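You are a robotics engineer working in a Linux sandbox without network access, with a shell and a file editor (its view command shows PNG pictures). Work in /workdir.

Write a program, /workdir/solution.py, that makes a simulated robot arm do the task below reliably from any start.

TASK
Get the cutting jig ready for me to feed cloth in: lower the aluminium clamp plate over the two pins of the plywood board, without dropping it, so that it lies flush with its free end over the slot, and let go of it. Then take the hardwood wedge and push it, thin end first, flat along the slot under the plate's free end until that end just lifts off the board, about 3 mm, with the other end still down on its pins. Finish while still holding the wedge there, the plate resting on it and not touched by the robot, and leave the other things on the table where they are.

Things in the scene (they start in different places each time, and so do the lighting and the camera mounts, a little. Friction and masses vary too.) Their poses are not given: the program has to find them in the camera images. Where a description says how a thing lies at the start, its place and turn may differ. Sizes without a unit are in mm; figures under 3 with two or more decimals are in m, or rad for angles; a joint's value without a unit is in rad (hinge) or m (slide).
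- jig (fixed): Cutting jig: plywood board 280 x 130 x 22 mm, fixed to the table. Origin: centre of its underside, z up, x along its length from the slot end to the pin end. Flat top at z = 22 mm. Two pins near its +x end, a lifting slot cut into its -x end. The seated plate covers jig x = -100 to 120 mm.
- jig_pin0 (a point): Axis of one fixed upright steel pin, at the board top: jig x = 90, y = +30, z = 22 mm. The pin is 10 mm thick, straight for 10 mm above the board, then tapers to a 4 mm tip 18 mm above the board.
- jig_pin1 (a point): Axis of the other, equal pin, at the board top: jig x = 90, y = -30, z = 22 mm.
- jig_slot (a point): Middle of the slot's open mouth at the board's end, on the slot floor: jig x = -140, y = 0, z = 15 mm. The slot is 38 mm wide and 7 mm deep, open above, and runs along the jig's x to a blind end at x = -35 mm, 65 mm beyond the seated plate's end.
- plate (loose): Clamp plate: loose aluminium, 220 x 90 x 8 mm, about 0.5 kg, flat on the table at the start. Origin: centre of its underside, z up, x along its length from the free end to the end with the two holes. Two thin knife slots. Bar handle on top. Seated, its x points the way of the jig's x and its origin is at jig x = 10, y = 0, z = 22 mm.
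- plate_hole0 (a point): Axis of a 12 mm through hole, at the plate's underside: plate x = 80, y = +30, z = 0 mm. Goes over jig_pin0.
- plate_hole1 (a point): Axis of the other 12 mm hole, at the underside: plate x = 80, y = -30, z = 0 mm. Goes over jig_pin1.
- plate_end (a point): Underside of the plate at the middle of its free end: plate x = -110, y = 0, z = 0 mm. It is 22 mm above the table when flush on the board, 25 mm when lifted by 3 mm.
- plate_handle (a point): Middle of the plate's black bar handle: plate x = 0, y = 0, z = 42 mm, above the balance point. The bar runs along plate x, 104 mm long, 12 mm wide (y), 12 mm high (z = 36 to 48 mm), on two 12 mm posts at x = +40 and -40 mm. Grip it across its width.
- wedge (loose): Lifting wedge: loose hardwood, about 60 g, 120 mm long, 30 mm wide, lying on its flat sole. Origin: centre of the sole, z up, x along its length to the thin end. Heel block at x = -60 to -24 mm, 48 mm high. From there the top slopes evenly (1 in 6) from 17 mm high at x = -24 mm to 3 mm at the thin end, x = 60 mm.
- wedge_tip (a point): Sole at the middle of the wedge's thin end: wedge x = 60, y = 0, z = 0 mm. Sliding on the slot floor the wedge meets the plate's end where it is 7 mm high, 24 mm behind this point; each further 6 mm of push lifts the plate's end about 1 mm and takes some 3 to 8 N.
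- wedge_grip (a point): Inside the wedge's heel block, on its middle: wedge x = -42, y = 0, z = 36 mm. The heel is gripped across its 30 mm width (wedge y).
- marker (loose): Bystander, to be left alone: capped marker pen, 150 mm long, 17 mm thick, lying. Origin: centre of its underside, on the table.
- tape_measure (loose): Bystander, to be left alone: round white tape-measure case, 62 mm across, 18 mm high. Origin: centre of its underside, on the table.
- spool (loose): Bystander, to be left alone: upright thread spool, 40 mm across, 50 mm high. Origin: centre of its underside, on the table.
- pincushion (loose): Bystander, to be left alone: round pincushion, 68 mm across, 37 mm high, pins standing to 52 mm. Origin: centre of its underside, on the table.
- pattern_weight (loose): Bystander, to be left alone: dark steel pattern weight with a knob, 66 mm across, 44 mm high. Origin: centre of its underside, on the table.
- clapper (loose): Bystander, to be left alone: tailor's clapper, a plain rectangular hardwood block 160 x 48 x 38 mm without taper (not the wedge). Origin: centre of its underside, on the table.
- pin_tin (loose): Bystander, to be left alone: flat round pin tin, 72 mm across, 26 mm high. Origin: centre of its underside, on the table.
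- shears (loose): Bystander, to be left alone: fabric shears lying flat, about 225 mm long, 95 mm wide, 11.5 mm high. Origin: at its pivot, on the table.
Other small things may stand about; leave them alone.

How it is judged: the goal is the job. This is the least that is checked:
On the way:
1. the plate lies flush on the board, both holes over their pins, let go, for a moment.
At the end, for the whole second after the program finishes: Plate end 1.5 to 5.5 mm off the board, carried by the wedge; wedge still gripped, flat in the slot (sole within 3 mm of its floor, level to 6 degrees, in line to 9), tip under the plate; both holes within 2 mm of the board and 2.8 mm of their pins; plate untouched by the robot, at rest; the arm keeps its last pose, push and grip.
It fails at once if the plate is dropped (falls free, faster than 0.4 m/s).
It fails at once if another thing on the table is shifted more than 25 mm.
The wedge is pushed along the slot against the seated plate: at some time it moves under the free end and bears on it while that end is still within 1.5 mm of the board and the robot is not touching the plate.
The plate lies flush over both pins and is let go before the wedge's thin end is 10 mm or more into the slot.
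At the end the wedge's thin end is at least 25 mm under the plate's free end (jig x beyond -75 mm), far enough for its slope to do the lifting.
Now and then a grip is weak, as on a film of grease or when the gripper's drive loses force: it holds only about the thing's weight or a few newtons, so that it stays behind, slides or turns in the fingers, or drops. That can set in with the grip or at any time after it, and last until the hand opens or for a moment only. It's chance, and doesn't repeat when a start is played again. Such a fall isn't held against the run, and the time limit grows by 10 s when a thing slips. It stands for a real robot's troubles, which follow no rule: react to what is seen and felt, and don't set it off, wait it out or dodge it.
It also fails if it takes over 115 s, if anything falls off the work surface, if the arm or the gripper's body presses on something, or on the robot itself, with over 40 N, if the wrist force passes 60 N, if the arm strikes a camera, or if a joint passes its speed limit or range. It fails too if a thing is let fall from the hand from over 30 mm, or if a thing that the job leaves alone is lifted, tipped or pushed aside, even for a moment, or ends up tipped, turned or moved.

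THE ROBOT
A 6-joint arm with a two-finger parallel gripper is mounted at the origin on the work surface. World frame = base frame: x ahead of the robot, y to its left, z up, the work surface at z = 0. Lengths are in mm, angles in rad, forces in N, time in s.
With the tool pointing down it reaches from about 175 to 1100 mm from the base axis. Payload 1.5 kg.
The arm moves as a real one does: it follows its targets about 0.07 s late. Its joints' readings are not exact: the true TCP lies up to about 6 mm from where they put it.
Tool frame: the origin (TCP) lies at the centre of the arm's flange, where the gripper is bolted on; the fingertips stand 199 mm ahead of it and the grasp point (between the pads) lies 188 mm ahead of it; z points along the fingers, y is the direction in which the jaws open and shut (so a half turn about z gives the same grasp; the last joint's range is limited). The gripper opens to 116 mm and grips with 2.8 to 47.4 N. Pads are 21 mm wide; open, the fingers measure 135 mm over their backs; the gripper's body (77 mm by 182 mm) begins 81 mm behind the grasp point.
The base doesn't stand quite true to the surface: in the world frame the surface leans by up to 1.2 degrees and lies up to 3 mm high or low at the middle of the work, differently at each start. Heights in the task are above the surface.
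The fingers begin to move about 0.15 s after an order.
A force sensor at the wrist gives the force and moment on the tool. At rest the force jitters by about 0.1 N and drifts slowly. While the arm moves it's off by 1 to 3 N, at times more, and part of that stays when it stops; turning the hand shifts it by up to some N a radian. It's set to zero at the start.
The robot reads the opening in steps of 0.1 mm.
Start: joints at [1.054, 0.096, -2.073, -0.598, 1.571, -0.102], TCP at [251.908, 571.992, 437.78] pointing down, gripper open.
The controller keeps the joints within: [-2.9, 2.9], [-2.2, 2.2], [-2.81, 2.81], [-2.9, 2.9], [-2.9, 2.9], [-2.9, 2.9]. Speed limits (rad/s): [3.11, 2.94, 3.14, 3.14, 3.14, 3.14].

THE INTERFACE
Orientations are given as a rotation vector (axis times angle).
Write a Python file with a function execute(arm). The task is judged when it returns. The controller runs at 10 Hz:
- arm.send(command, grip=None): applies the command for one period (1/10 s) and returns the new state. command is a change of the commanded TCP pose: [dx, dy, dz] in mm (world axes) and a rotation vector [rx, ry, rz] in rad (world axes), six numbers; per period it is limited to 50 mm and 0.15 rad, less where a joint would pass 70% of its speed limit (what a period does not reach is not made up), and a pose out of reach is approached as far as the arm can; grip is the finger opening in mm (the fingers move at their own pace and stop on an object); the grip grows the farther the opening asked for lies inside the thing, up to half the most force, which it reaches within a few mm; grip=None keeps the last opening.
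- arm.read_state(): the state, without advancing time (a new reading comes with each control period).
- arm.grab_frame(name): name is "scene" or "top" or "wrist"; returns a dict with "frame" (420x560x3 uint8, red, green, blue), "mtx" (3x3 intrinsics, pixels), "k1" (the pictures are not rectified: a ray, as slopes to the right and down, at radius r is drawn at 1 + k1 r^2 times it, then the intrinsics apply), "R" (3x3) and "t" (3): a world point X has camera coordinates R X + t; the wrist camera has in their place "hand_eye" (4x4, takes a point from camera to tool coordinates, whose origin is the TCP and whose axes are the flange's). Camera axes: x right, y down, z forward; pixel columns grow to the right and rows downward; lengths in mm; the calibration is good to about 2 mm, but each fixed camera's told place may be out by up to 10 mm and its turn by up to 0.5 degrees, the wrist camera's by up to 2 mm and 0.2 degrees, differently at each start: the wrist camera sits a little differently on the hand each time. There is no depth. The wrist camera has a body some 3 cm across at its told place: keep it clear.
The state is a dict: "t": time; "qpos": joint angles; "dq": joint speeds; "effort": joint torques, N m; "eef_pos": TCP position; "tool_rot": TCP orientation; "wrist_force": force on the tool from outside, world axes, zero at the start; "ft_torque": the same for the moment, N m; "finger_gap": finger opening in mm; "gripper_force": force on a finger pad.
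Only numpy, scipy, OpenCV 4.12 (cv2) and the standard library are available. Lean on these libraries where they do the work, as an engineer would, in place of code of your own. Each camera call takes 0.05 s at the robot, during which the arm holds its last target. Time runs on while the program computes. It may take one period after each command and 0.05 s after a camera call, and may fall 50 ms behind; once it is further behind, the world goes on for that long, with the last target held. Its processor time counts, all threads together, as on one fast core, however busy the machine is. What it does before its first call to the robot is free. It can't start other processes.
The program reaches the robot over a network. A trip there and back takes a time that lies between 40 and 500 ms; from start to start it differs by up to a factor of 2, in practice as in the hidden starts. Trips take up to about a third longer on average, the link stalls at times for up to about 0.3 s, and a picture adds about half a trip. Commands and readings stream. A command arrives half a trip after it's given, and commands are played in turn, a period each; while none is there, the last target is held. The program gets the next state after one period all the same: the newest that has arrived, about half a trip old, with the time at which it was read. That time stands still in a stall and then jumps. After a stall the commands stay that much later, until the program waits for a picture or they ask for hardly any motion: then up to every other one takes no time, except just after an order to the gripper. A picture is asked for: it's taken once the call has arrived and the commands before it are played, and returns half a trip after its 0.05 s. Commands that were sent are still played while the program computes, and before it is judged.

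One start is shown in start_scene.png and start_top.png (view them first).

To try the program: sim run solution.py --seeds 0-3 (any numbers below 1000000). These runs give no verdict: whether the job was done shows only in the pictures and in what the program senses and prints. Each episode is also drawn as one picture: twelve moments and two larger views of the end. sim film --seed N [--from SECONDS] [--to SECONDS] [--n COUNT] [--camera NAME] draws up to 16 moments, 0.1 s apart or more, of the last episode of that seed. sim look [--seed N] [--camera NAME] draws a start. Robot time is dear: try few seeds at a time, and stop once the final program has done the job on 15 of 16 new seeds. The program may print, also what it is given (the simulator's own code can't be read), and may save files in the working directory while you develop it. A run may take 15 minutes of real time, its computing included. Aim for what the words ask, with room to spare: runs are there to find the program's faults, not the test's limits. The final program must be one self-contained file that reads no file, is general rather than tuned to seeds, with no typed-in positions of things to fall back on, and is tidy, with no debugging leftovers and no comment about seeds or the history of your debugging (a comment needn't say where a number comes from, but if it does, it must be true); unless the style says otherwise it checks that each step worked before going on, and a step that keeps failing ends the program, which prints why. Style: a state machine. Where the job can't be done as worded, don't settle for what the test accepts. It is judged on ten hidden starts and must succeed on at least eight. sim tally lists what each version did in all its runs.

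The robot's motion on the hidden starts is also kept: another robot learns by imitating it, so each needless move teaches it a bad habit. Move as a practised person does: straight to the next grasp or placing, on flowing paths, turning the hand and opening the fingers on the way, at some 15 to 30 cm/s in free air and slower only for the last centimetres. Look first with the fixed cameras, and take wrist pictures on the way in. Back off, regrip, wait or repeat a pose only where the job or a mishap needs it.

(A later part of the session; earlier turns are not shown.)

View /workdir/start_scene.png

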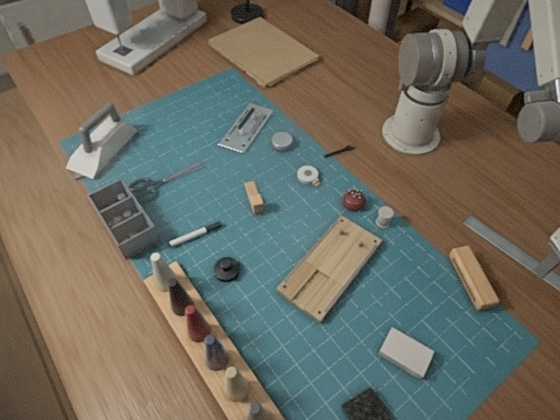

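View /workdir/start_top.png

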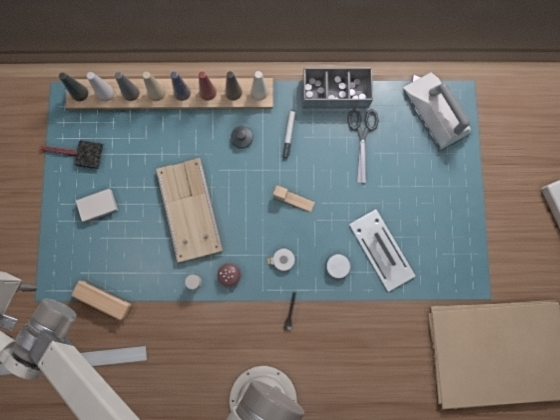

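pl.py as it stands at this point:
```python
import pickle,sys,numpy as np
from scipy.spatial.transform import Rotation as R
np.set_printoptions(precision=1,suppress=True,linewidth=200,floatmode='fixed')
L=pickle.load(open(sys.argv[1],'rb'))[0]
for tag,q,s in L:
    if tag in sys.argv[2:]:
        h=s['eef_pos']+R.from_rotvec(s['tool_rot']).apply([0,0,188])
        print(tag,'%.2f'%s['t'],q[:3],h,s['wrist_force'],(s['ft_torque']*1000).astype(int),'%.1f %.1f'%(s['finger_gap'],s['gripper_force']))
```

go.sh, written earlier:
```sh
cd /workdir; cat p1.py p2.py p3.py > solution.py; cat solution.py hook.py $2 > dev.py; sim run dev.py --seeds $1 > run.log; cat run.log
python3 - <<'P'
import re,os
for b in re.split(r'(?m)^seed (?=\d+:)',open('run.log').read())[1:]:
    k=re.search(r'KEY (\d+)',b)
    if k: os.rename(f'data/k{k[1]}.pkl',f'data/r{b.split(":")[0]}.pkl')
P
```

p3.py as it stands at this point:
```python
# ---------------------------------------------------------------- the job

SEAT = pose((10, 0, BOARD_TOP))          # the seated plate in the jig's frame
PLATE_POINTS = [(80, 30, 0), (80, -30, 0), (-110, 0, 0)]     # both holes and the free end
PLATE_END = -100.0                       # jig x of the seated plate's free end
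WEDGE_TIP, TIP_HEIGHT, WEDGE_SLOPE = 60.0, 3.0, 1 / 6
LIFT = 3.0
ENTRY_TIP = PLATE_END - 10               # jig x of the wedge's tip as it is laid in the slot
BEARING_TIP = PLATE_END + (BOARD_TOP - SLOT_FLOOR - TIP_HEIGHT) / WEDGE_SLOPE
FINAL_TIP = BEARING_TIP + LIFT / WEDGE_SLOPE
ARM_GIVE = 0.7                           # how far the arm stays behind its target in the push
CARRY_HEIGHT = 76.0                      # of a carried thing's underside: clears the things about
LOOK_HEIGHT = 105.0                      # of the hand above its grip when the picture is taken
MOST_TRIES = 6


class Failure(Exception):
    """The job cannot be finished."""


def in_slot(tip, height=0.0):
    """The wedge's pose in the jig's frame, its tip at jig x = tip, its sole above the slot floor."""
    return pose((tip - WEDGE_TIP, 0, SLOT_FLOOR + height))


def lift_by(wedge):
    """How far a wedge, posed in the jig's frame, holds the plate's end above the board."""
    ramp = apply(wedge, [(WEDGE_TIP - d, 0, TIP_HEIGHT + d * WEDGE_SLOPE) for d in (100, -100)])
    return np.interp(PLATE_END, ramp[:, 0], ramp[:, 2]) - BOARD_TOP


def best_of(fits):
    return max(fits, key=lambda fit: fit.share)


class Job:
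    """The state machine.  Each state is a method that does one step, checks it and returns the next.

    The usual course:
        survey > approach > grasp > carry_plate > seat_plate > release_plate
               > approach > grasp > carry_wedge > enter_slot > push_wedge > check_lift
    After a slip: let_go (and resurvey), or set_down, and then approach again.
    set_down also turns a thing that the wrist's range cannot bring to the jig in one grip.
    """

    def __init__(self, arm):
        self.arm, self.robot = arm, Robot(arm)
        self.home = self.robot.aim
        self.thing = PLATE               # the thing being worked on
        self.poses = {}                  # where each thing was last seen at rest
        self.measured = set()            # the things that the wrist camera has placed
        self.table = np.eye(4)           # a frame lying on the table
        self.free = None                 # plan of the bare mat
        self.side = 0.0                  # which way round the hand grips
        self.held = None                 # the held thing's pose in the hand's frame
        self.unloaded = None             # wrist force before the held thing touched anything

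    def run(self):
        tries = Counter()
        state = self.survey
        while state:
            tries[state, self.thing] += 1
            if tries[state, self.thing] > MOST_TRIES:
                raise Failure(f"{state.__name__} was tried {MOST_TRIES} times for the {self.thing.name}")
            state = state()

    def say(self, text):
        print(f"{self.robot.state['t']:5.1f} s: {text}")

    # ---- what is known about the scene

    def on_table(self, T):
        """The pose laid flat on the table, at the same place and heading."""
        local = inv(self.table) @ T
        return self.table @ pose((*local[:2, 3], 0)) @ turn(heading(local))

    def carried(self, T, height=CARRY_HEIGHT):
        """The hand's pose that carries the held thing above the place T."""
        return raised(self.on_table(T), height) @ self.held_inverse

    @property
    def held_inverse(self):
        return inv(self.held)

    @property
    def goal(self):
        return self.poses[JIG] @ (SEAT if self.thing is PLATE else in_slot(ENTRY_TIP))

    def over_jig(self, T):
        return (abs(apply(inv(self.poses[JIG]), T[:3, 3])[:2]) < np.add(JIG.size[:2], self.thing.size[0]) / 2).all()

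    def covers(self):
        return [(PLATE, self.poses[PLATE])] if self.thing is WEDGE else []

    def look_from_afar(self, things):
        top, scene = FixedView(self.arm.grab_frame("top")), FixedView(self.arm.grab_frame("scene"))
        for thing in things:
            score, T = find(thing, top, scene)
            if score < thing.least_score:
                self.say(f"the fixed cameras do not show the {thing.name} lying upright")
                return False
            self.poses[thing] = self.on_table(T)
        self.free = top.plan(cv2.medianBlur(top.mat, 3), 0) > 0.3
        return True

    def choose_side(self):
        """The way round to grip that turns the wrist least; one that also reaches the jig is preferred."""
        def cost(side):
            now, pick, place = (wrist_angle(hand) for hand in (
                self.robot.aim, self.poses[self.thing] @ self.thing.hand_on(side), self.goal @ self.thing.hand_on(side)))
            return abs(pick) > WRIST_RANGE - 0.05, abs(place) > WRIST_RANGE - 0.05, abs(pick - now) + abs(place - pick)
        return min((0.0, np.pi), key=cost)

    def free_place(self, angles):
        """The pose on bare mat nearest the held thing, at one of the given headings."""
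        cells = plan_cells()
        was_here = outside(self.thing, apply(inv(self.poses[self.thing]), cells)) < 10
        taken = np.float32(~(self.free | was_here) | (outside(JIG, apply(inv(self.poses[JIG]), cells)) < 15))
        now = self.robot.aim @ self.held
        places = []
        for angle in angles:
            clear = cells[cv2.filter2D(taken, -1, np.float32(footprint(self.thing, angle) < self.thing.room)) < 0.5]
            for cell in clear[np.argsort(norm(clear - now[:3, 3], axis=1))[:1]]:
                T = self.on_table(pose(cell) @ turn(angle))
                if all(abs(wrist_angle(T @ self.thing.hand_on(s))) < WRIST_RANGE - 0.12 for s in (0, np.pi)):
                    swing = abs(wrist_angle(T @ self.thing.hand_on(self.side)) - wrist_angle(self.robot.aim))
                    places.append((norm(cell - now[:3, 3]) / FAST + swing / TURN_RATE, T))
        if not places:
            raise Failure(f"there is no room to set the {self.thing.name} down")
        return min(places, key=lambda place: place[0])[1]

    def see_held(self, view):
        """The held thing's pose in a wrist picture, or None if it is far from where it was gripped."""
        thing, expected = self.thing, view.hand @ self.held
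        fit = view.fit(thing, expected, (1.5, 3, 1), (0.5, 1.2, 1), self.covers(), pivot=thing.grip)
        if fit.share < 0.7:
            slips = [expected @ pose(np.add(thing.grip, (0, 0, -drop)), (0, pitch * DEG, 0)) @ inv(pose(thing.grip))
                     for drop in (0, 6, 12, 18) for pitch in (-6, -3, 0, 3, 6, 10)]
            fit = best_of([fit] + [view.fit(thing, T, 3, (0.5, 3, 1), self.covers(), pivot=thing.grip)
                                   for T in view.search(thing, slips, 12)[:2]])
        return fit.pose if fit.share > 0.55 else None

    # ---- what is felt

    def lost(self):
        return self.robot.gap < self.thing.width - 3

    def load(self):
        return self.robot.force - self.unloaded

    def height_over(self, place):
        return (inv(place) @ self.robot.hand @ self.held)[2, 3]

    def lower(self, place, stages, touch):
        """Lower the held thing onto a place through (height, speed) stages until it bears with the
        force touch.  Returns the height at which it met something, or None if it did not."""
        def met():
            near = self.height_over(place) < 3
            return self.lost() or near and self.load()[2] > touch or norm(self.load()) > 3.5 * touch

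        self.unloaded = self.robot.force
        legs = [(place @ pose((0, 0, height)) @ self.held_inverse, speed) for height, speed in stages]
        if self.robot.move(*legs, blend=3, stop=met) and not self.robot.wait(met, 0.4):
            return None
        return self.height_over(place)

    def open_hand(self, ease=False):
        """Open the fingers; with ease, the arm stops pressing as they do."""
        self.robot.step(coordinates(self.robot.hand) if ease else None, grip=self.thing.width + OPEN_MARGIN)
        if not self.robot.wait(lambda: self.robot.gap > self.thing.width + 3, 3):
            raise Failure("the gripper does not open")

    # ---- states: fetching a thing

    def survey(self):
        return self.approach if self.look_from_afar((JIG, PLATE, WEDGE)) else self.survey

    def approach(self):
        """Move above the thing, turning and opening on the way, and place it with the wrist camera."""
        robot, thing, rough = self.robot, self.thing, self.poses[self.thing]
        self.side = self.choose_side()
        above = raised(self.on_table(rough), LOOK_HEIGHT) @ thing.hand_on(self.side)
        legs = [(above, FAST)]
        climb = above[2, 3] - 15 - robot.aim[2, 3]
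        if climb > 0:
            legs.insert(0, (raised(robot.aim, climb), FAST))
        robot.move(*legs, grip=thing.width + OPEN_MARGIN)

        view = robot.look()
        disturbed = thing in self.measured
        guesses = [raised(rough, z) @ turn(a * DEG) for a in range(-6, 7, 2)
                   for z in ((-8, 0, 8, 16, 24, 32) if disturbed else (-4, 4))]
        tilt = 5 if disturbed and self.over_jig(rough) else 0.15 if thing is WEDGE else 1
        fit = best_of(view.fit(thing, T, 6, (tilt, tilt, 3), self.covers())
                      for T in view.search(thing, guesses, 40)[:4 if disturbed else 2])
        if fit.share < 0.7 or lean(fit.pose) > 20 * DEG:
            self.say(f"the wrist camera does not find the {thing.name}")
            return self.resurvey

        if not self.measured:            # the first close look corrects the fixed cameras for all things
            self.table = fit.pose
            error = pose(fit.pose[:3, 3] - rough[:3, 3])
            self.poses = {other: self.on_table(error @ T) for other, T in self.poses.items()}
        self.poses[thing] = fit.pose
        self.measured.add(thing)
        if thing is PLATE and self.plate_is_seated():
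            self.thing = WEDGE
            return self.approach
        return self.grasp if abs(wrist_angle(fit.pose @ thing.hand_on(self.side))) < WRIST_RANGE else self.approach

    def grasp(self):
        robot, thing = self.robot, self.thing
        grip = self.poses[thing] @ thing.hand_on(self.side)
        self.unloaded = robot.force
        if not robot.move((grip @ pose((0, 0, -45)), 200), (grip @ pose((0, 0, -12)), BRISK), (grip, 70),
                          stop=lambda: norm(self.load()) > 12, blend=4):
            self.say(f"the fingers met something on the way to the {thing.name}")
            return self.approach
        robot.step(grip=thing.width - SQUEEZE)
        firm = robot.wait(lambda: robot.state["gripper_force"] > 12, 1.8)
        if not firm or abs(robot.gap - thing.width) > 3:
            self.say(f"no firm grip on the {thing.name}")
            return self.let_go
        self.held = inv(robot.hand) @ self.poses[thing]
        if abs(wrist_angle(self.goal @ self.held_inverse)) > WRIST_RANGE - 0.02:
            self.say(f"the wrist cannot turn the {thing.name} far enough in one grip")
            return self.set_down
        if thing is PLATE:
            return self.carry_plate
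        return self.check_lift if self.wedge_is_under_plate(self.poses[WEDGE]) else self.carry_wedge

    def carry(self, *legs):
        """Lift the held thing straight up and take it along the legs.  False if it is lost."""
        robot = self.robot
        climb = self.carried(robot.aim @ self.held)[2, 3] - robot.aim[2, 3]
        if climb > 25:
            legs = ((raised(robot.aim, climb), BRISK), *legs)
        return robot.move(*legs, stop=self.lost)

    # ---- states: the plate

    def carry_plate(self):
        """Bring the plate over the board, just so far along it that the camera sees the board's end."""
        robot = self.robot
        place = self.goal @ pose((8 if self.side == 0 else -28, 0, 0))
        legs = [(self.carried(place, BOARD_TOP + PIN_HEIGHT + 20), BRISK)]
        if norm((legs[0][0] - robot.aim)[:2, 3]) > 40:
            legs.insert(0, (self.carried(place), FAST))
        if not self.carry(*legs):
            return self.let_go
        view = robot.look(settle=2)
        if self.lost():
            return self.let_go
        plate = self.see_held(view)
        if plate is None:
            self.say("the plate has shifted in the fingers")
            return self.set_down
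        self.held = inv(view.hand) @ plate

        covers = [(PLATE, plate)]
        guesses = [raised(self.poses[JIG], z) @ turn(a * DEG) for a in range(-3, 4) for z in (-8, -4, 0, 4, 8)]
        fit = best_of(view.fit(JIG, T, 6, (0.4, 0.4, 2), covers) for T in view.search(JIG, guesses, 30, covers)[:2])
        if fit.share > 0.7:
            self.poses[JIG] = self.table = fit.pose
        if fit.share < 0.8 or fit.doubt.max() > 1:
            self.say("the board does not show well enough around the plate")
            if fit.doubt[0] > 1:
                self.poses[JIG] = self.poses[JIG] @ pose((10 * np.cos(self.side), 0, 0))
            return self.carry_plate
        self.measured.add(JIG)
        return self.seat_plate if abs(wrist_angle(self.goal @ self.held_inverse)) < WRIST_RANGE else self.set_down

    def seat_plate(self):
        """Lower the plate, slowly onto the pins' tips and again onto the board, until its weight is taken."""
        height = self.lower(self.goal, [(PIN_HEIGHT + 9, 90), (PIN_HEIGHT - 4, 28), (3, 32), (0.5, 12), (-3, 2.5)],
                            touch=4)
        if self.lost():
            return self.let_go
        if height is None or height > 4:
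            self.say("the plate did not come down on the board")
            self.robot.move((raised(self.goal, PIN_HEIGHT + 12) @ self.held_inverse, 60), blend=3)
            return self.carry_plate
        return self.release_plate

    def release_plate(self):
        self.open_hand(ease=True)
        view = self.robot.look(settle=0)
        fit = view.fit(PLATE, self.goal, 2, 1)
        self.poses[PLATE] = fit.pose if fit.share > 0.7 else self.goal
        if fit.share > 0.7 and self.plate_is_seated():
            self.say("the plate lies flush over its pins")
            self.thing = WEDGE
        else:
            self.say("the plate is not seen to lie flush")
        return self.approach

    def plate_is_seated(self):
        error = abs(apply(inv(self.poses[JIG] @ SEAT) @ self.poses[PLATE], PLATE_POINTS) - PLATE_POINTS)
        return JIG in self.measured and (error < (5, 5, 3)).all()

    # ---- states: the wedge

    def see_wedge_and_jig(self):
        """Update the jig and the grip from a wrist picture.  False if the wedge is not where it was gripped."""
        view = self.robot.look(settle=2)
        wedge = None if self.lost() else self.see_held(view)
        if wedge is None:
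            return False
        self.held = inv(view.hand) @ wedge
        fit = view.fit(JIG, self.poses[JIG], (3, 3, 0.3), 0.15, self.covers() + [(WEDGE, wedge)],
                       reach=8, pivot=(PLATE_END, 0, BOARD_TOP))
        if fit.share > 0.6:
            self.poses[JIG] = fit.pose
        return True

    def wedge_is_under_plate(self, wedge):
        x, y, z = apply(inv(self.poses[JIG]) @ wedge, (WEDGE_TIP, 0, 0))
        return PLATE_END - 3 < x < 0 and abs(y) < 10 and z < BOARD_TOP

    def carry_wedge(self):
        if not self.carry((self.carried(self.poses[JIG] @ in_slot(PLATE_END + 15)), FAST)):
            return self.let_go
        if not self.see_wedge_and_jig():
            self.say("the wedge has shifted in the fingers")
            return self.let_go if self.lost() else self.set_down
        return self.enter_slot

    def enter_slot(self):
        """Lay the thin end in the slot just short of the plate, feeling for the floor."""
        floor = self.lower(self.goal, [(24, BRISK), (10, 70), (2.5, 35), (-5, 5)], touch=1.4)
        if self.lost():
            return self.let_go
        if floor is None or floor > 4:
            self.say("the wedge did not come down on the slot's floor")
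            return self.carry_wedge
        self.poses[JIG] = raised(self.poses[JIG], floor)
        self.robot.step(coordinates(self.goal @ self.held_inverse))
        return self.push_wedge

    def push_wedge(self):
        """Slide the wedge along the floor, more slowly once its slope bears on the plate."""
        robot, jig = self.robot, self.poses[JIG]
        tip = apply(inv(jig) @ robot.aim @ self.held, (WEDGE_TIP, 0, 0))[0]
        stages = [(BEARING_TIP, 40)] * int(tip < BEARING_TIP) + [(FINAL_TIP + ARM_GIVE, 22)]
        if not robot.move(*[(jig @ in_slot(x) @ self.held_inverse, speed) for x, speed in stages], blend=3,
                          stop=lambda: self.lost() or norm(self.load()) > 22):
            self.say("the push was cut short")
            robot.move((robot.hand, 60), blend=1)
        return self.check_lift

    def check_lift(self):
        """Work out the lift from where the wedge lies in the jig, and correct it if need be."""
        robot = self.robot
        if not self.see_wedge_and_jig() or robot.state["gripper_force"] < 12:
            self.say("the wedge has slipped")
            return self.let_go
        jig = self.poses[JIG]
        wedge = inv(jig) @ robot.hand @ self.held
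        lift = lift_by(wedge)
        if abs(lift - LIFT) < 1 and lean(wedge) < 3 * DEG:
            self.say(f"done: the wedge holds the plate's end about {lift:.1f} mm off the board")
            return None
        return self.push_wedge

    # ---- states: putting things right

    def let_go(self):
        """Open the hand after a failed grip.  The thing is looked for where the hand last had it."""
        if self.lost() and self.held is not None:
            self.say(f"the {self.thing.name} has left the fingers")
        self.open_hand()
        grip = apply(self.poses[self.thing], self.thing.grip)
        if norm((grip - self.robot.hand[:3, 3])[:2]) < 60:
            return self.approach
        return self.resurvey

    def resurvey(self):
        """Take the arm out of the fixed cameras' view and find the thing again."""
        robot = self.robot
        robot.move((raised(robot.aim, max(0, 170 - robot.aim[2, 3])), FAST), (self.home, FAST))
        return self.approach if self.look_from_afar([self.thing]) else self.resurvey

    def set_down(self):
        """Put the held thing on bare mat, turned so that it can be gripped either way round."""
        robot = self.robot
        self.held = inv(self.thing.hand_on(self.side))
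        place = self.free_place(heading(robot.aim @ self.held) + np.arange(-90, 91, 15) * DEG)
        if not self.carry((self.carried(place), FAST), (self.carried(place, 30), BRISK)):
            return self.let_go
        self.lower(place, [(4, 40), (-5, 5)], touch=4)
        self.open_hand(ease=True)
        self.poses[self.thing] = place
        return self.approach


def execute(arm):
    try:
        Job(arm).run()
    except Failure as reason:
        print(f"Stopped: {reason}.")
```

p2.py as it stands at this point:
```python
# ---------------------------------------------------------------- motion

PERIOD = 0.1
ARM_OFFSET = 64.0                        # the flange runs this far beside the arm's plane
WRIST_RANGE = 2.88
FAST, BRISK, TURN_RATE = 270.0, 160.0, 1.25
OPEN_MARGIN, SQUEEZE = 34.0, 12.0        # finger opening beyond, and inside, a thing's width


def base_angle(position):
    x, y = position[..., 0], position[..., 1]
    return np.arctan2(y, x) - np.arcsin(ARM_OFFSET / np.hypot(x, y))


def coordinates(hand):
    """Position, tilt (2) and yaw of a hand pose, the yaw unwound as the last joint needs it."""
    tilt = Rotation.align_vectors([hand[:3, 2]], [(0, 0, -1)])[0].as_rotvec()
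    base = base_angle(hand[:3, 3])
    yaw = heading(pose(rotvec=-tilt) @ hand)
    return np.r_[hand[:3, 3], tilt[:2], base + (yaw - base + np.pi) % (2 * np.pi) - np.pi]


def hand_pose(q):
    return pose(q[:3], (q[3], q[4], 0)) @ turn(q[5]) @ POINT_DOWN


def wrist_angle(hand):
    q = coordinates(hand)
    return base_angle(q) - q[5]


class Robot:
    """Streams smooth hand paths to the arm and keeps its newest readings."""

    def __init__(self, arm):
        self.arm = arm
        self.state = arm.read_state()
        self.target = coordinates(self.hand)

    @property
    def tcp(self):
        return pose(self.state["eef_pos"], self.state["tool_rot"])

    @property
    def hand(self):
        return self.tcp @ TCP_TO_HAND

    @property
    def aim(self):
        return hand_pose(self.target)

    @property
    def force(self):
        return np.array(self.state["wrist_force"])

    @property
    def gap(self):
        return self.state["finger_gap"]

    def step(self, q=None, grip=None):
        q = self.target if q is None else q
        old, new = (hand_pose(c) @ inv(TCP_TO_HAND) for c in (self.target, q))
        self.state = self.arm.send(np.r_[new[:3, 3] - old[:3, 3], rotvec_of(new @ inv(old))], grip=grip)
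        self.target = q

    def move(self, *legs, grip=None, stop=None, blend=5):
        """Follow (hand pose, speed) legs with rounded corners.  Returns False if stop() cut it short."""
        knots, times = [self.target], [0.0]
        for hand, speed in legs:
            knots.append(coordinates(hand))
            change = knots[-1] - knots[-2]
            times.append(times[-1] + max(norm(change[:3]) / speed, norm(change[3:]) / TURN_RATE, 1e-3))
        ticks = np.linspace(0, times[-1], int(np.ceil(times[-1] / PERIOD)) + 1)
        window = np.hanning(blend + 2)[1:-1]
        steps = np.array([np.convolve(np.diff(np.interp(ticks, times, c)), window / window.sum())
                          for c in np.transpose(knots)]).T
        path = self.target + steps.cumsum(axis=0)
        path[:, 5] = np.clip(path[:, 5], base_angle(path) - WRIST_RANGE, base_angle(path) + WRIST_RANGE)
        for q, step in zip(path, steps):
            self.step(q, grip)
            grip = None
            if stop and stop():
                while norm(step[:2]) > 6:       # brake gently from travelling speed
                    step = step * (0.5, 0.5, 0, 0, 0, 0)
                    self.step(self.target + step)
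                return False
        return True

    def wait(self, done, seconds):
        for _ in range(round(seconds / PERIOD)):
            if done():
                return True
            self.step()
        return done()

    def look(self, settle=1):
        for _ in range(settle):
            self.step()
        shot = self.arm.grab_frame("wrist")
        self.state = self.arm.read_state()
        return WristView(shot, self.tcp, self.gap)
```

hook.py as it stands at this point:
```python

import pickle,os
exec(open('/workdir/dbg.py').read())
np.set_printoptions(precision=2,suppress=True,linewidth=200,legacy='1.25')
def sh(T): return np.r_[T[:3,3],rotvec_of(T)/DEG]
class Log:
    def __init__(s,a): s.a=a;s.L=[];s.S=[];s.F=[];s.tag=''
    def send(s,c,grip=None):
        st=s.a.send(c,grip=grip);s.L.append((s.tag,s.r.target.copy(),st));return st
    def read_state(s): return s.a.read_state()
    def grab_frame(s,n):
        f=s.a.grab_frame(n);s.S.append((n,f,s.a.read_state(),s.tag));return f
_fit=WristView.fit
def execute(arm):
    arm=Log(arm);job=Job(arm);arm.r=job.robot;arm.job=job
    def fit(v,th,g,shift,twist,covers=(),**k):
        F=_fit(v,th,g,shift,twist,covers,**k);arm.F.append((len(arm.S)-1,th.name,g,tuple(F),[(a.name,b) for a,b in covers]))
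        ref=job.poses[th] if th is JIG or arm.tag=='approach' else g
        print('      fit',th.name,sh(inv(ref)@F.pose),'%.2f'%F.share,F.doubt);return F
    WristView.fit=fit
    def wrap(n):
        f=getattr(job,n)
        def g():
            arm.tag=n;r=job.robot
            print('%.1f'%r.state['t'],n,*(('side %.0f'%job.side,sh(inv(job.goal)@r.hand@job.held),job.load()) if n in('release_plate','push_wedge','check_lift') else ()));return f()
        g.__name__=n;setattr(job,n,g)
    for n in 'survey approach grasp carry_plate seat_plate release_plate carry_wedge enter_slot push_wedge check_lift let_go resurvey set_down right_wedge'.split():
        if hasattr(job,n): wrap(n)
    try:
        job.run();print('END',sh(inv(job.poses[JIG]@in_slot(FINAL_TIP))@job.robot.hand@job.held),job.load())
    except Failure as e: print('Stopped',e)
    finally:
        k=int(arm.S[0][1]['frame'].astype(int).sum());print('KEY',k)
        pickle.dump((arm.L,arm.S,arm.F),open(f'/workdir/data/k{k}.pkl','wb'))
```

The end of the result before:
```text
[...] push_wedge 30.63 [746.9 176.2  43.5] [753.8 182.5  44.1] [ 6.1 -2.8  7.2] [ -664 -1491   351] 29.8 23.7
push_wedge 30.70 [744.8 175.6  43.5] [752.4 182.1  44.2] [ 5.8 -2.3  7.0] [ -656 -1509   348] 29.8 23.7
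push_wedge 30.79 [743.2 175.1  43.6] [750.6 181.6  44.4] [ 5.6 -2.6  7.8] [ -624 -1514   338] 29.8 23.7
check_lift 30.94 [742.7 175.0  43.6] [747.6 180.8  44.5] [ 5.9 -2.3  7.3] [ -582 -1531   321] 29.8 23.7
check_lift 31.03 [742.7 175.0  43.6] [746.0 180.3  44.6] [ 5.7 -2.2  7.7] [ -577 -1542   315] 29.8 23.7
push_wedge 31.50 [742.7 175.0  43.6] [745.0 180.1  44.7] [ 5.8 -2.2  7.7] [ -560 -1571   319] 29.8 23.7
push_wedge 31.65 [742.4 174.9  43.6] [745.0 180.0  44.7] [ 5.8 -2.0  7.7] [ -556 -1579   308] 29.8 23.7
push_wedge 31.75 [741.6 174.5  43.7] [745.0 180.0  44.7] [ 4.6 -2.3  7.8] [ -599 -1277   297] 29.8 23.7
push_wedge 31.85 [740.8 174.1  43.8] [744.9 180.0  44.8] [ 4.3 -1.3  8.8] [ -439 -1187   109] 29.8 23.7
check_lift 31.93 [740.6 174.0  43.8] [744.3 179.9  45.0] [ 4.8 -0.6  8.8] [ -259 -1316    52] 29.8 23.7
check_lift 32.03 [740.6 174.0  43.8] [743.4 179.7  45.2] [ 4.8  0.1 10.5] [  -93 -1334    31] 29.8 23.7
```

```bash
cd /workdir; python3 - <<'E'
s=open('p3.py').read()
def cut(a,b,new):
    global s
    i=s.index(a);j=s.index(b,i);s=s[:i]+new+s[j:]
cut("    def covers(self)","    def covers(self)",'''    def look(self, settle):
        """Take a wrist picture and measure the table under it; also tells whether that worked."""
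        view = self.robot.look(settle)
        table = view.table(self.table)
        if table is not None:
            self.table = table
        return view, table is not None

''')
cut("        view = robot.look()\n","        if fit.share < 0.7 or lean",'''        view, level_known = self.look(settle=1)
        if thing in self.measured and self.over_jig(rough):      # it may lie on the board or on the pins
            heights, shift, twist = range(0, 41, 8), 6, (5, 5, 3)
        elif level_known:
            heights, shift, twist = [0], (6, 6, 0.1), (0.05, 0.05, 3)
        else:
            heights, shift, twist = [-4, 4], 6, (0.6, 0.6, 3)
        guesses = [raised(self.on_table(rough), z) @ turn(a * DEG) for a in range(-10, 11, 2) for z in heights]
        fit = best_of(view.fit(thing, T, shift, twist, self.covers())
                      for T in view.search(thing, guesses, 45)[:1 + len(heights)])
''')
s=s.replace("            self.table = fit.pose\n            error","            error")
s=s.replace("        view = robot.look(settle=2)\n        if self.lost","        view, level_known = self.look(settle=2)\n        if self.lost")
cut("        guesses = [raised(self.poses[JIG], z)","        if fit.share < 0.8",'''        heights, shift, tilt = ([0], (6, 6, 0.4), 0.1) if level_known else (range(-8, 9, 4), 6, 0.5)
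        guesses = [raised(self.on_table(self.poses[JIG]), z) @ turn(a * DEG) for a in range(-4, 5) for z in heights]
        fit = best_of(view.fit(JIG, T, shift, (tilt, tilt, 2), covers)
                      for T in view.search(JIG, guesses, 30, covers)[:2])
        if fit.share > 0.7:
            self.poses[JIG] = fit.pose
''')
cut("        fit = view.fit(thing, expected, (1.5","    # ---- what is felt",'''
        def fit_from(T, shift, pitch):
            return view.fit(thing, T, (shift, 3, shift), (0.4, pitch, 1), self.covers(), pivot=thing.grip)

        fit = fit_from(expected, 2, 2)
        if fit.share < 0.75:
            slips = [expected @ pose(np.add(thing.grip, (0, 0, -drop)), (0, pitch * DEG, 0)) @ inv(pose(thing.grip))
                     for drop in (0, 6, 12, 18) for pitch in (-6, -3, 0, 3, 6, 10)]
            fit = best_of([fit] + [fit_from(T, 3, 3) for T in view.search(thing, slips, 12)[:2]])
        if fit.share < 0.6:
            return None
        slip = inv(expected @ pose(thing.grip)) @ fit.pose @ pose(thing.grip)
        if thing is WEDGE and norm(slip[[0, 2], 3]) < 2.5 and lean(slip) < 2.5 * DEG:
            return fit_from(expected, 0.2, 0.3).pose     # little of it shows: trust how it lay when gripped
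        return fit.pose

''')
s=s.replace("        view = self.robot.look(settle=2)\n        wedge","        view, level_known = self.look(settle=2)\n        wedge")
cut("        fit = view.fit(JIG, self.poses[JIG], (3, 3, 0.3)","        return True",'''        mouth = pose((-JIG.size[0] / 2, 0, 0))
        if level_known:
            self.poses[JIG] = self.on_table(self.poses[JIG] @ mouth) @ inv(mouth)
        fit = view.fit(JIG, self.poses[JIG], (3, 3, 0.1 if level_known else 1), (0.05, 0.05, 0.2),
                       self.covers() + [(WEDGE, wedge)], reach=8, pivot=mouth[:3, 3])
        if fit.share > 0.5:
            self.poses[JIG] = fit.pose
''')
cut("    def enter_slot","    # ---- states: putting",'''    def wedge_at(self, tip, height):
        return self.poses[JIG] @ in_slot(tip, height) @ self.held_inverse

    def enter_slot(self):
        """Lower the thin end into the slot just short of the plate and slide it in, all in one stroke.

        The sole comes down to the floor only as it slides: the hand dips as it sets off
        along the slot, and an arm that presses on the floor strays from its line.
        """
        self.tare()
        stroke = [(ENTRY_TIP, 24, BRISK), (ENTRY_TIP, 11, 70), (ENTRY_TIP, 2, 25),
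                  (PLATE_END, 0.8, 25), (BEARING_TIP, -ARM_LAG, 40), (FINAL_TIP + ARM_LAG, -ARM_LAG, 25)]
        if self.robot.move(*[(self.wedge_at(tip, height), speed) for tip, height, speed in stroke],
                           blend=3, stop=self.blocked):
            return self.check_lift
        return self.let_go if self.lost() else self.back_out

    def check_lift(self):
        """Work out the lift from where the wedge lies in the jig, and feel that the plate bears on it."""
        robot = self.robot
        if not self.see_wedge_and_jig() or robot.state["gripper_force"] < FIRM_GRIP:
            self.say("the wedge has slipped")
            return self.let_go
        wedge = inv(self.poses[JIG]) @ robot.hand @ self.held
        lift = lift_by(wedge)
        if abs(lift - LIFT) > 1.2 or lean(wedge) > 3 * DEG or wedge[2, 3] > SLOT_FLOOR + 2:
            self.say(f"the lift of {lift:.1f} mm needs correcting")
            return self.adjust_wedge
        if norm(robot.state["ft_torque"] - self.unloaded["ft_torque"]) < 0.1:
            return self.back_out
        self.say(f"done: the wedge holds the plate's end about {lift:.1f} mm off the board")
        return None

    def adjust_wedge(self):
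        robot = self.robot
        behind = pose(np.clip((robot.aim - robot.hand)[:3, 3], -3, 3))
        if robot.move((behind @ self.wedge_at(FINAL_TIP, 0.2), 20), blend=3, stop=self.blocked):
            return self.check_lift
        return self.let_go if self.lost() else self.back_out

    def back_out(self):
        self.say("the wedge has not gone in under the plate")
        self.robot.move((self.wedge_at(ENTRY_TIP, 1.5), 60), blend=3)
        return self.carry_wedge

''')
s=s.replace("ARM_GIVE = 0.7                           # how far the arm stays behind its target in the push","ARM_LAG = 0.6                            # how far the arm stops short of its target\nFIRM_GRIP = 12.0")
s=s.replace('"gripper_force"] > 12','"gripper_force"] > FIRM_GRIP')
s=s.replace("PLATE_END - 10 ","PLATE_END - 12 ")
s=s.replace("self.unloaded = self.robot.force","self.tare()").replace("self.unloaded = robot.force","self.tare()")
cut("    def load(self)","    def height_over",'''    def tare(self):
        self.unloaded = self.robot.state

    def load(self):
        return self.robot.state["wrist_force"] - self.unloaded["wrist_force"]

    def blocked(self):
        return self.lost() or norm(self.load()) > 16

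''')
s=s.replace("# wrist force before","# the readings before")
open('p3.py','w').write(s)
s=open('p2.py').read()
cut("    @property\n    def force","    @property\n    def gap","");open('p2.py','w').write(s)
s=open('hook.py').read().replace("push_wedge check","adjust_wedge back_out check")
s=s.replace("        print('      fit'","        if VERB or F.share<.8: print('      fit'").replace("import pickle,os","import pickle,os\nVERB=1");open('hook.py','w').write(s)
E
bash go.sh 3-7;  python3 pl.py data/r4.pkl enter_slot check_lift | tail -n +8
```

```text
seed 3: ran (36.92 s, 0.84 s of it while the program computed)
  peaks (forces smoothed over 0.04 s; joint_speed as a share of its limit): {'wrist_N': 24.99, 'joint_speed': 0.45}
  printed:
    0.0 survey
    0.0 approach
          fit plate [ 4.72 -2.11 -1.85 -1.61 -0.26  0.75] 0.99 [0.09 0.06 0.1 ]
          fit plate [ 4.72 -2.11 -1.83 -1.61 -0.26  0.75] 0.99 [0.09 0.06 0.1 ]
    5.5 grasp
    7.5 carry_plate
          fit plate [ 0.91 -0.68 -0.53 -0.01  0.21  0.05] 0.96 [0.18 0.09 0.3 ]
          fit jig [ 1.14 -4.68  2.15 -0.46  0.03  0.26] 1.00 [0.18 0.09 0.22]
          fit jig [ 1.14 -4.68  2.15 -0.46  0.02  0.26] 1.00 [0.18 0.09 0.22]
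    10.8 seat_plate
    13.1 release_plate side 3 [ 0.37  0.04 -0.03  0.01 -0.    0.01] [-9.17  0.92  5.24]
          fit plate [ 0.73 -0.05  0.43 -0.06  0.02  0.01] 0.91 [0.08 0.08 0.38]
     14.2 s: the plate lies flush over its pins
    14.2 approach
          fit wedge [-5.33  5.12  0.76  0.33  0.11  0.15] 0.99 [0.12 0.09 0.1 ]
          fit wedge [-5.33  5.11  0.78  0.33  0.11  0.15] 0.99 [0.12 0.09 0.1 ]
    16.3 grasp
     18.1 s: the wrist cannot turn the wedge far enough in one grip
    18.1 set_down
    22.3 approach
          fit wedge [ 3.47  1.69  1.5  -0.08 -0.16 -0.19] 0.87 [0.14 0.09 0.1 ]
          fit wedge [ 3.47  1.69  1.54 -0.08 -0.16 -0.2 ] 0.85 [0.14 0.09 0.1 ]
    26.2 grasp
    28.1 carry_wedge
          fit wedge [-1.53 -0.78  0.3   0.09 -0.33  0.01] 0.97 [0.38 0.23 0.85]
          fit wedge [-1.1  -1.44 -0.55  0.06  0.42 -0.28] 0.65 [0.14 0.13 0.2 ]
          fit jig [-0.14  1.03  0.    0.   -0.   -0.01] 0.82 [0.23 0.16 0.1 ]
    31.7 enter_slot
    34.7 check_lift side 3 [46.29 -0.37  0.86 -0.04  0.23 -0.01] [ 3.72 -0.78  6.03]
          fit wedge [-0.3   0.21  0.35  0.05 -0.65 -0.08] 1.00 [0.39 0.22 0.86]
          fit wedge [-0.34  0.11 -0.13  0.14 -0.05 -0.14] 0.94 [0.11 0.12 0.18]
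          fit jig [ 1.36 -0.28  0.01  0.01 -0.01 -0.27] 0.71 [0.09 0.11 0.1 ]
     35.4 s: done: the wedge holds the plate's end about 2.9 mm off the board
    END [-2.26 -0.61  0.29  0.1   0.15  0.13] [ 3.61 -0.76  5.99]
    KEY 94132818
seed 4: ran (28.47 s, 0.72 s of it while the program computed)
  peaks (forces smoothed over 0.04 s; joint_speed as a share of its limit): {'wrist_N': 22.5, 'joint_speed': 0.33}
  printed:
    0.0 survey
    0.0 approach
          fit plate [-7.48  8.22  5.69  0.38 -0.53  0.81] 0.98 [0.07 0.06 0.09]
          fit plate [-7.48  8.22  5.69  0.38 -0.53  0.81] 0.98 [0.07 0.06 0.09]
    5.7 grasp
    7.6 carry_plate
          fit plate [ 0.37 -0.42 -0.64  0.08  0.08  0.05] 0.98 [0.16 0.09 0.29]
          fit jig [ 5.2  -6.32  2.86 -0.52  0.01  2.05] 0.98 [0.17 0.1  0.22]
          fit jig [ 5.19 -6.32  2.85 -0.51  0.01  2.05] 0.98 [0.17 0.1  0.22]
    11.3 seat_plate
    14.1 release_plate side 3 [-0.24 -0.77 -0.17 -0.04  0.13  0.06] [-1.11 -0.34  4.64]
          fit plate [-0.34 -0.74 -0.4   0.06  0.13  0.06] 0.96 [0.08 0.08 0.37]
     15.2 s: the plate lies flush over its pins
    15.2 approach
          fit wedge [ 0.25  2.99 -0.27  0.2  -0.1   0.03] 0.97 [0.12 0.09 0.1 ]
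          fit wedge [ 0.25  3.   -0.27  0.2  -0.1   0.04] 0.97 [0.12 0.09 0.1 ]
    17.8 grasp
    19.7 carry_wedge
          fit wedge [ 0.15  0.88  1.34 -0.04 -0.74 -0.07] 0.93 [0.44 0.25 0.88]
          fit wedge [ 0.25  0.93  0.47  0.03 -0.45  0.12] 0.83 [0.12 0.13 0.18]
          fit jig [-0.93  2.58 -0.03 -0.    0.    0.04] 1.00 [0.08 0.1  0.1 ]
    23.3 enter_slot
    26.2 check_lift side 0 [47.18 -0.21  0.36 -0.02 -0.07 -0.01] [ 1.7  -0.14 -0.61]
          fit wedge [ 0.64 -0.14  1.82 -0.08 -0.59  0.15] 0.93 [0.49 0.29 0.92]
          fit wedge [-0.14  0.04  0.17 -0.12 -0.06  0.03] 0.96 [0.13 0.15 0.18]
          fit jig [ 1.11  0.37 -0.06 -0.    0.01 -0.01] 0.99 [0.07 0.08 0.09]
     27.0 s: done: the wedge holds the plate's end about 3.0 mm off the board
    END [-0.2  -0.54  0.02 -0.1  -0.17  0.05] [ 1.71 -0.45 -0.38]
    KEY 90009654
seed 5: ran (31.0 s, 0.72 s of it while the program computed)
  peaks (forces smoothed over 0.04 s; joint_speed as a share of its limit): {'wrist_N': 28.4, 'joint_speed': 0.35}
  printed:
    0.0 survey
    0.0 approach
          fit plate [ 9.16 -6.51 -5.31  0.51 -0.54  1.07] 0.98 [0.07 0.06 0.09]
          fit plate [ 9.16 -6.51 -5.31  0.51 -0.54  1.07] 0.98 [0.07 0.06 0.09]
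    6.1 grasp
    8.2 carry_plate
          fit plate [-0.59 -0.06 -2.86 -0.18  0.04 -0.21] 0.86 [0.16 0.09 0.32]
          fit jig [ 7.73 -7.14  3.37 -0.56  0.13  0.91] 0.98 [0.09 0.1  0.25]
          fit jig [ 9.67 -7.07  3.36 -0.55  0.14  0.88] 0.53 [0.16 0.11 0.25]
    12.3 seat_plate
    14.8 release_plate side 0 [-0.16 -0.29 -0.19  0.01 -0.09  0.04] [-11.15  -4.36   5.92]
          fit plate [ 0.62 -0.19 -0.46 -0.06 -0.17  0.34] 0.89 [0.08 0.08 0.38]
     15.9 s: the plate lies flush over its pins
    15.9 approach
          fit wedge [ 5.55  6.58 -2.17  0.16 -0.3  -3.46] 0.97 [0.12 0.1  0.1 ]
          fit wedge [ 5.55  6.58 -2.17  0.16 -0.31 -3.47] 0.97 [0.12 0.1  0.1 ]
    20.8 grasp
    22.9 carry_wedge
          fit wedge [1.58 0.35 2.05 0.32 1.   0.26] 0.95 [0.47 0.27 0.97]
          fit jig [-1.82  0.82  0.01 -0.   -0.    0.02] 0.92 [0.21 0.16 0.1 ]
    25.8 enter_slot
    28.7 check_lift side 3 [45.59 -0.07  0.08  0.02  0.09 -0.  ] [ 0.57  0.17 -3.09]
          fit wedge [-0.07  0.15  0.29  0.23 -0.08 -0.26] 0.86 [0.53 0.29 1.03]
          fit wedge [-0.    0.22 -0.    0.24  0.01 -0.13] 0.88 [0.11 0.16 0.18]
          fit jig [ 1.21  0.16 -0.    0.   -0.01 -0.  ] 0.89 [0.09 0.11 0.1 ]
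     29.5 s: done: the wedge holds the plate's end about 2.5 mm off the board
    END [-0.76 -0.08 -0.32  0.21  0.09 -0.12] [ 0.87 -0.09 -3.07]
    KEY 83816763
seed 6: ran (29.85 s, 0.7 s of it while the program computed)
  peaks (forces smoothed over 0.04 s; joint_speed as a share of its limit): {'wrist_N': 24.37, 'joint_speed': 0.25}
  printed:
    0.0 survey
    0.0 approach
          fit plate [ 1.05  3.4   6.72 -0.16  0.48  0.93] 0.96 [0.08 0.06 0.1 ]
          fit plate [ 1.04  3.4   6.72 -0.16  0.48  0.93] 0.96 [0.08 0.06 0.1 ]
    5.8 grasp
    7.7 carry_plate
          fit plate [-0.31  0.15 -0.71 -0.22 -0.46  0.02] 0.93 [0.16 0.09 0.3 ]
          fit jig [-5.07 -4.1   4.34 -0.7   0.09  0.17] 0.98 [0.17 0.1  0.22]
          fit jig [-5.07 -4.1   4.34 -0.7   0.09  0.18] 0.98 [0.17 0.1  0.22]
    11.9 seat_plate
    14.8 release_plate side 0 [-0.21 -0.   -1.02 -0.03 -0.05 -0.03] [-3.4  -2.08  6.38]
          fit plate [ 0.4  -0.09 -0.25 -0.02 -0.54  0.27] 0.93 [0.07 0.08 0.36]
     16.0 s: the plate lies flush over its pins
    16.0 approach
          fit wedge [-0.81 -2.62  0.18 -0.11 -0.17  0.65] 0.95 [0.12 0.08 0.1 ]
          fit wedge [-0.79 -2.62  0.17 -0.11 -0.17  0.67] 0.95 [0.12 0.09 0.1 ]
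    19.4 grasp
    21.4 carry_wedge
          fit wedge [ 0.5   0.11 -0.55  0.03 -0.51 -0.19] 0.94 [0.44 0.24 0.89]
          fit wedge [ 0.4   0.07  0.03  0.05 -0.18 -0.18] 0.88 [0.12 0.13 0.18]
          fit jig [ 0.51  2.59 -0.02 -0.    0.    0.01] 1.00 [0.08 0.1  0.1 ]
    24.7 enter_slot
    27.6 check_lift side 0 [45.8  -0.22  0.46 -0.02 -0.05 -0.01] [ 2.15 -0.56  0.24]
          fit wedge [ 0.97 -0.    1.02 -0.05 -1.02  0.33] 1.00 [0.46 0.25 0.89]
          fit wedge [ 0.12  0.13 -0.01 -0.08 -0.04  0.31] 0.98 [0.13 0.13 0.18]
          fit jig [ 0.58  0.05 -0.05 -0.    0.01 -0.04] 0.98 [0.07 0.08 0.09]
     28.3 s: done: the wedge holds the plate's end about 3.4 mm off the board
    END [ 0.53 -0.24  0.24 -0.02 -0.15  0.36] [ 2.4  -1.02  0.81]
    KEY 82278753
seed 7: ran (28.33 s, 0.66 s of it while the program computed)
  peaks (forces smoothed over 0.04 s; joint_speed as a share of its limit): {'wrist_N': 12.93, 'joint_speed': 0.36}
  printed:
    0.0 survey
    0.0 approach
          fit plate [ 3.46 -1.03 -2.59  0.05 -0.93  0.76] 0.99 [0.07 0.06 0.09]
          fit plate [ 3.46 -1.03 -2.59  0.05 -0.93  0.77] 0.99 [0.07 0.06 0.09]
    5.5 grasp
    7.2 carry_plate
          fit plate [-0.75  1.25  0.04 -0.07  0.47  0.05] 0.85 [0.15 0.09 0.3 ]
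          fit jig [-0.99 -4.31  4.96 -0.78  0.24  0.53] 0.91 [0.1  0.13 0.3 ]
          fit jig [-1.   -4.3   5.   -0.78  0.24  0.54] 0.91 [0.1  0.13 0.31]
    11.1 seat_plate
    13.2 release_plate side 0 [-0.23 -0.35  0.92 -0.   -0.08  0.02] [-7.45 -3.63  4.2 ]
          fit plate [ 0.24 -0.11 -0.48  0.01 -0.07  0.5 ] 0.92 [0.07 0.08 0.38]
     14.2 s: the plate lies flush over its pins
    14.2 approach
          fit wedge [-2.9   3.27 -0.2   0.29  0.05 -0.57] 0.98 [0.12 0.09 0.1 ]
          fit wedge [-2.97  3.27 -0.19  0.29  0.05 -0.59] 0.96 [0.13 0.09 0.1 ]
    17.8 grasp
    19.6 carry_wedge
          fit wedge [-1.34  1.39 -1.66 -0.12  2.65 -0.03] 1.00 [0.41 0.25 0.86]
          fit jig [-0.12  2.71 -0.05 -0.    0.01 -0.11] 1.00 [0.08 0.1  0.1 ]
    23.4 enter_slot
    26.3 check_lift side 0 [49.69 -0.29  0.55 -0.02 -0.03 -0.  ] [ 1.81 -0.24  2.02]
          fit wedge [ 0.71  0.1   1.25  0.   -0.34  0.31] 0.98 [0.4  0.28 0.89]
          fit wedge [ 0.05  0.28  0.07 -0.16 -0.05  0.22] 1.00 [0.12 0.15 0.18]
          fit jig [ 0.96  0.22 -0.1  -0.    0.01  0.04] 0.98 [0.07 0.08 0.09]
     26.9 s: done: the wedge holds the plate's end about 3.0 mm off the board
    END [-0.17 -0.22 -0.03 -0.13 -0.22  0.19] [ 2.37 -0.79  2.87]
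    KEY 95237893
seed 3 drawn, picture: /workdir/pics/film_37_3.png
seed 4 drawn, picture: /workdir/pics/film_37_4.png
seed 5 drawn, picture: /workdir/pics/film_37_5.png
seed 6 drawn, picture: /workdir/pics/film_37_6.png
seed 7 drawn, picture: /workdir/pics/film_37_7.png
5 run
enter_slot 24.10 [706.0 190.8  57.8] [701.8 193.4  75.1] [ 3.1 -0.1 -0.8] [-37 -91  -7] 29.8 23.7
enter_slot 24.23 [706.0 190.8  55.3] [705.2 191.3  64.3] [ 2.2 -0.0 -0.8] [-28 -72  -7] 29.8 23.7
enter_slot 24.33 [705.6 190.9  53.1] [706.0 191.2  60.6] [ 1.8  0.1 -0.6] [-17 -55  -9] 29.8 23.7
enter_slot 24.44 [704.4 191.2  51.9] [706.5 191.3  59.0] [ 1.9 -0.1 -0.5] [-20 -45  -6] 29.8 23.7
enter_slot 24.54 [702.3 191.7  51.4] [706.9 191.4  57.6] [ 1.7  0.1 -0.3] [-14 -46  -9] 29.8 23.7
enter_slot 24.64 [699.9 192.3  51.1] [707.0 191.4  55.7] [ 1.8  0.0 -0.6] [-20 -45 -12] 29.8 23.7
enter_slot 24.73 [697.5 192.9  50.9] [707.3 191.5  55.0] [ 2.3 -0.0 -0.5] [-14 -61  -8] 29.8 23.7
enter_slot 24.82 [694.9 193.5  50.7] [706.1 191.2  54.1] [ 2.4 -0.1 -0.0] [-19 -69  -8] 29.8 23.7
enter_slot 24.94 [691.7 194.3  50.4] [701.1 190.3  50.3] [ 1.9 -0.6 -0.8] [-19 -40 -15] 29.8 23.7
enter_slot 25.04 [688.0 195.2  50.2] [698.8 190.0  49.4] [ 3.8 -1.0  3.3] [ -71 -105   -5] 29.8 23.7
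enter_slot 25.10 [684.2 196.2  50.0] [697.0 190.5  49.6] [ 3.0 -0.6  1.1] [-27 -50  -8] 29.8 23.7
enter_slot 25.24 [680.3 197.1  49.8] [691.3 192.8  49.6] [ 2.1 -0.0 -0.1] [-22 -50 -10] 29.8 23.7
enter_slot 25.33 [676.5 198.1  49.6] [687.5 194.5  49.8] [ 2.2 -0.3 -0.9] [-16 -51 -13] 29.8 23.7
enter_slot 25.39 [672.9 199.0  49.4] [685.3 195.4  50.0] [ 1.8  0.1 -0.7] [-17 -50 -14] 29.8 23.7
enter_slot 25.50 [669.8 199.7  49.3] [681.3 196.9  50.2] [ 1.8 -0.5 -0.7] [-16 -40 -11] 29.8 23.7
enter_slot 25.64 [667.3 200.3  49.3] [676.1 198.4  50.2] [ 2.2 -0.1 -0.9] [-12 -53 -10] 29.8 23.7
enter_slot 25.73 [664.9 200.9  49.3] [673.0 199.1  50.1] [ 1.7 -0.2 -0.6] [-10 -45  -3] 29.8 23.7
enter_slot 25.82 [662.5 201.5  49.3] [670.0 199.9  50.1] [ 3.8 -0.8 -0.9] [-142 -399   -5] 29.8 23.7
enter_slot 25.93 [660.1 202.1  49.3] [667.6 200.5  50.2] [ 3.6 -0.8 -1.0] [-147 -409    0] 29.8 23.7
enter_slot 25.98 [657.7 202.7  49.3] [666.3 200.8  50.2] [ 3.5 -0.4 -1.0] [-126 -413   -4] 29.8 23.7
enter_slot 26.09 [655.3 203.3  49.3] [663.7 201.4  50.2] [ 3.7 -0.7 -1.1] [-130 -417   -6] 29.8 23.7
enter_slot 26.23 [653.5 203.7  49.3] [660.2 202.3  50.2] [ 3.6 -0.4 -1.0] [-126 -404   -1] 29.8 23.7
check_lift 26.32 [652.9 203.9  49.3] [658.0 202.8  50.2] [ 3.3 -0.6 -1.2] [-123 -389    0] 29.8 23.7
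check_lift 26.43 [652.9 203.9  49.3] [655.6 203.4  50.2] [ 3.5 -0.5 -1.0] [-110 -380  -10] 29.8 23.7
```

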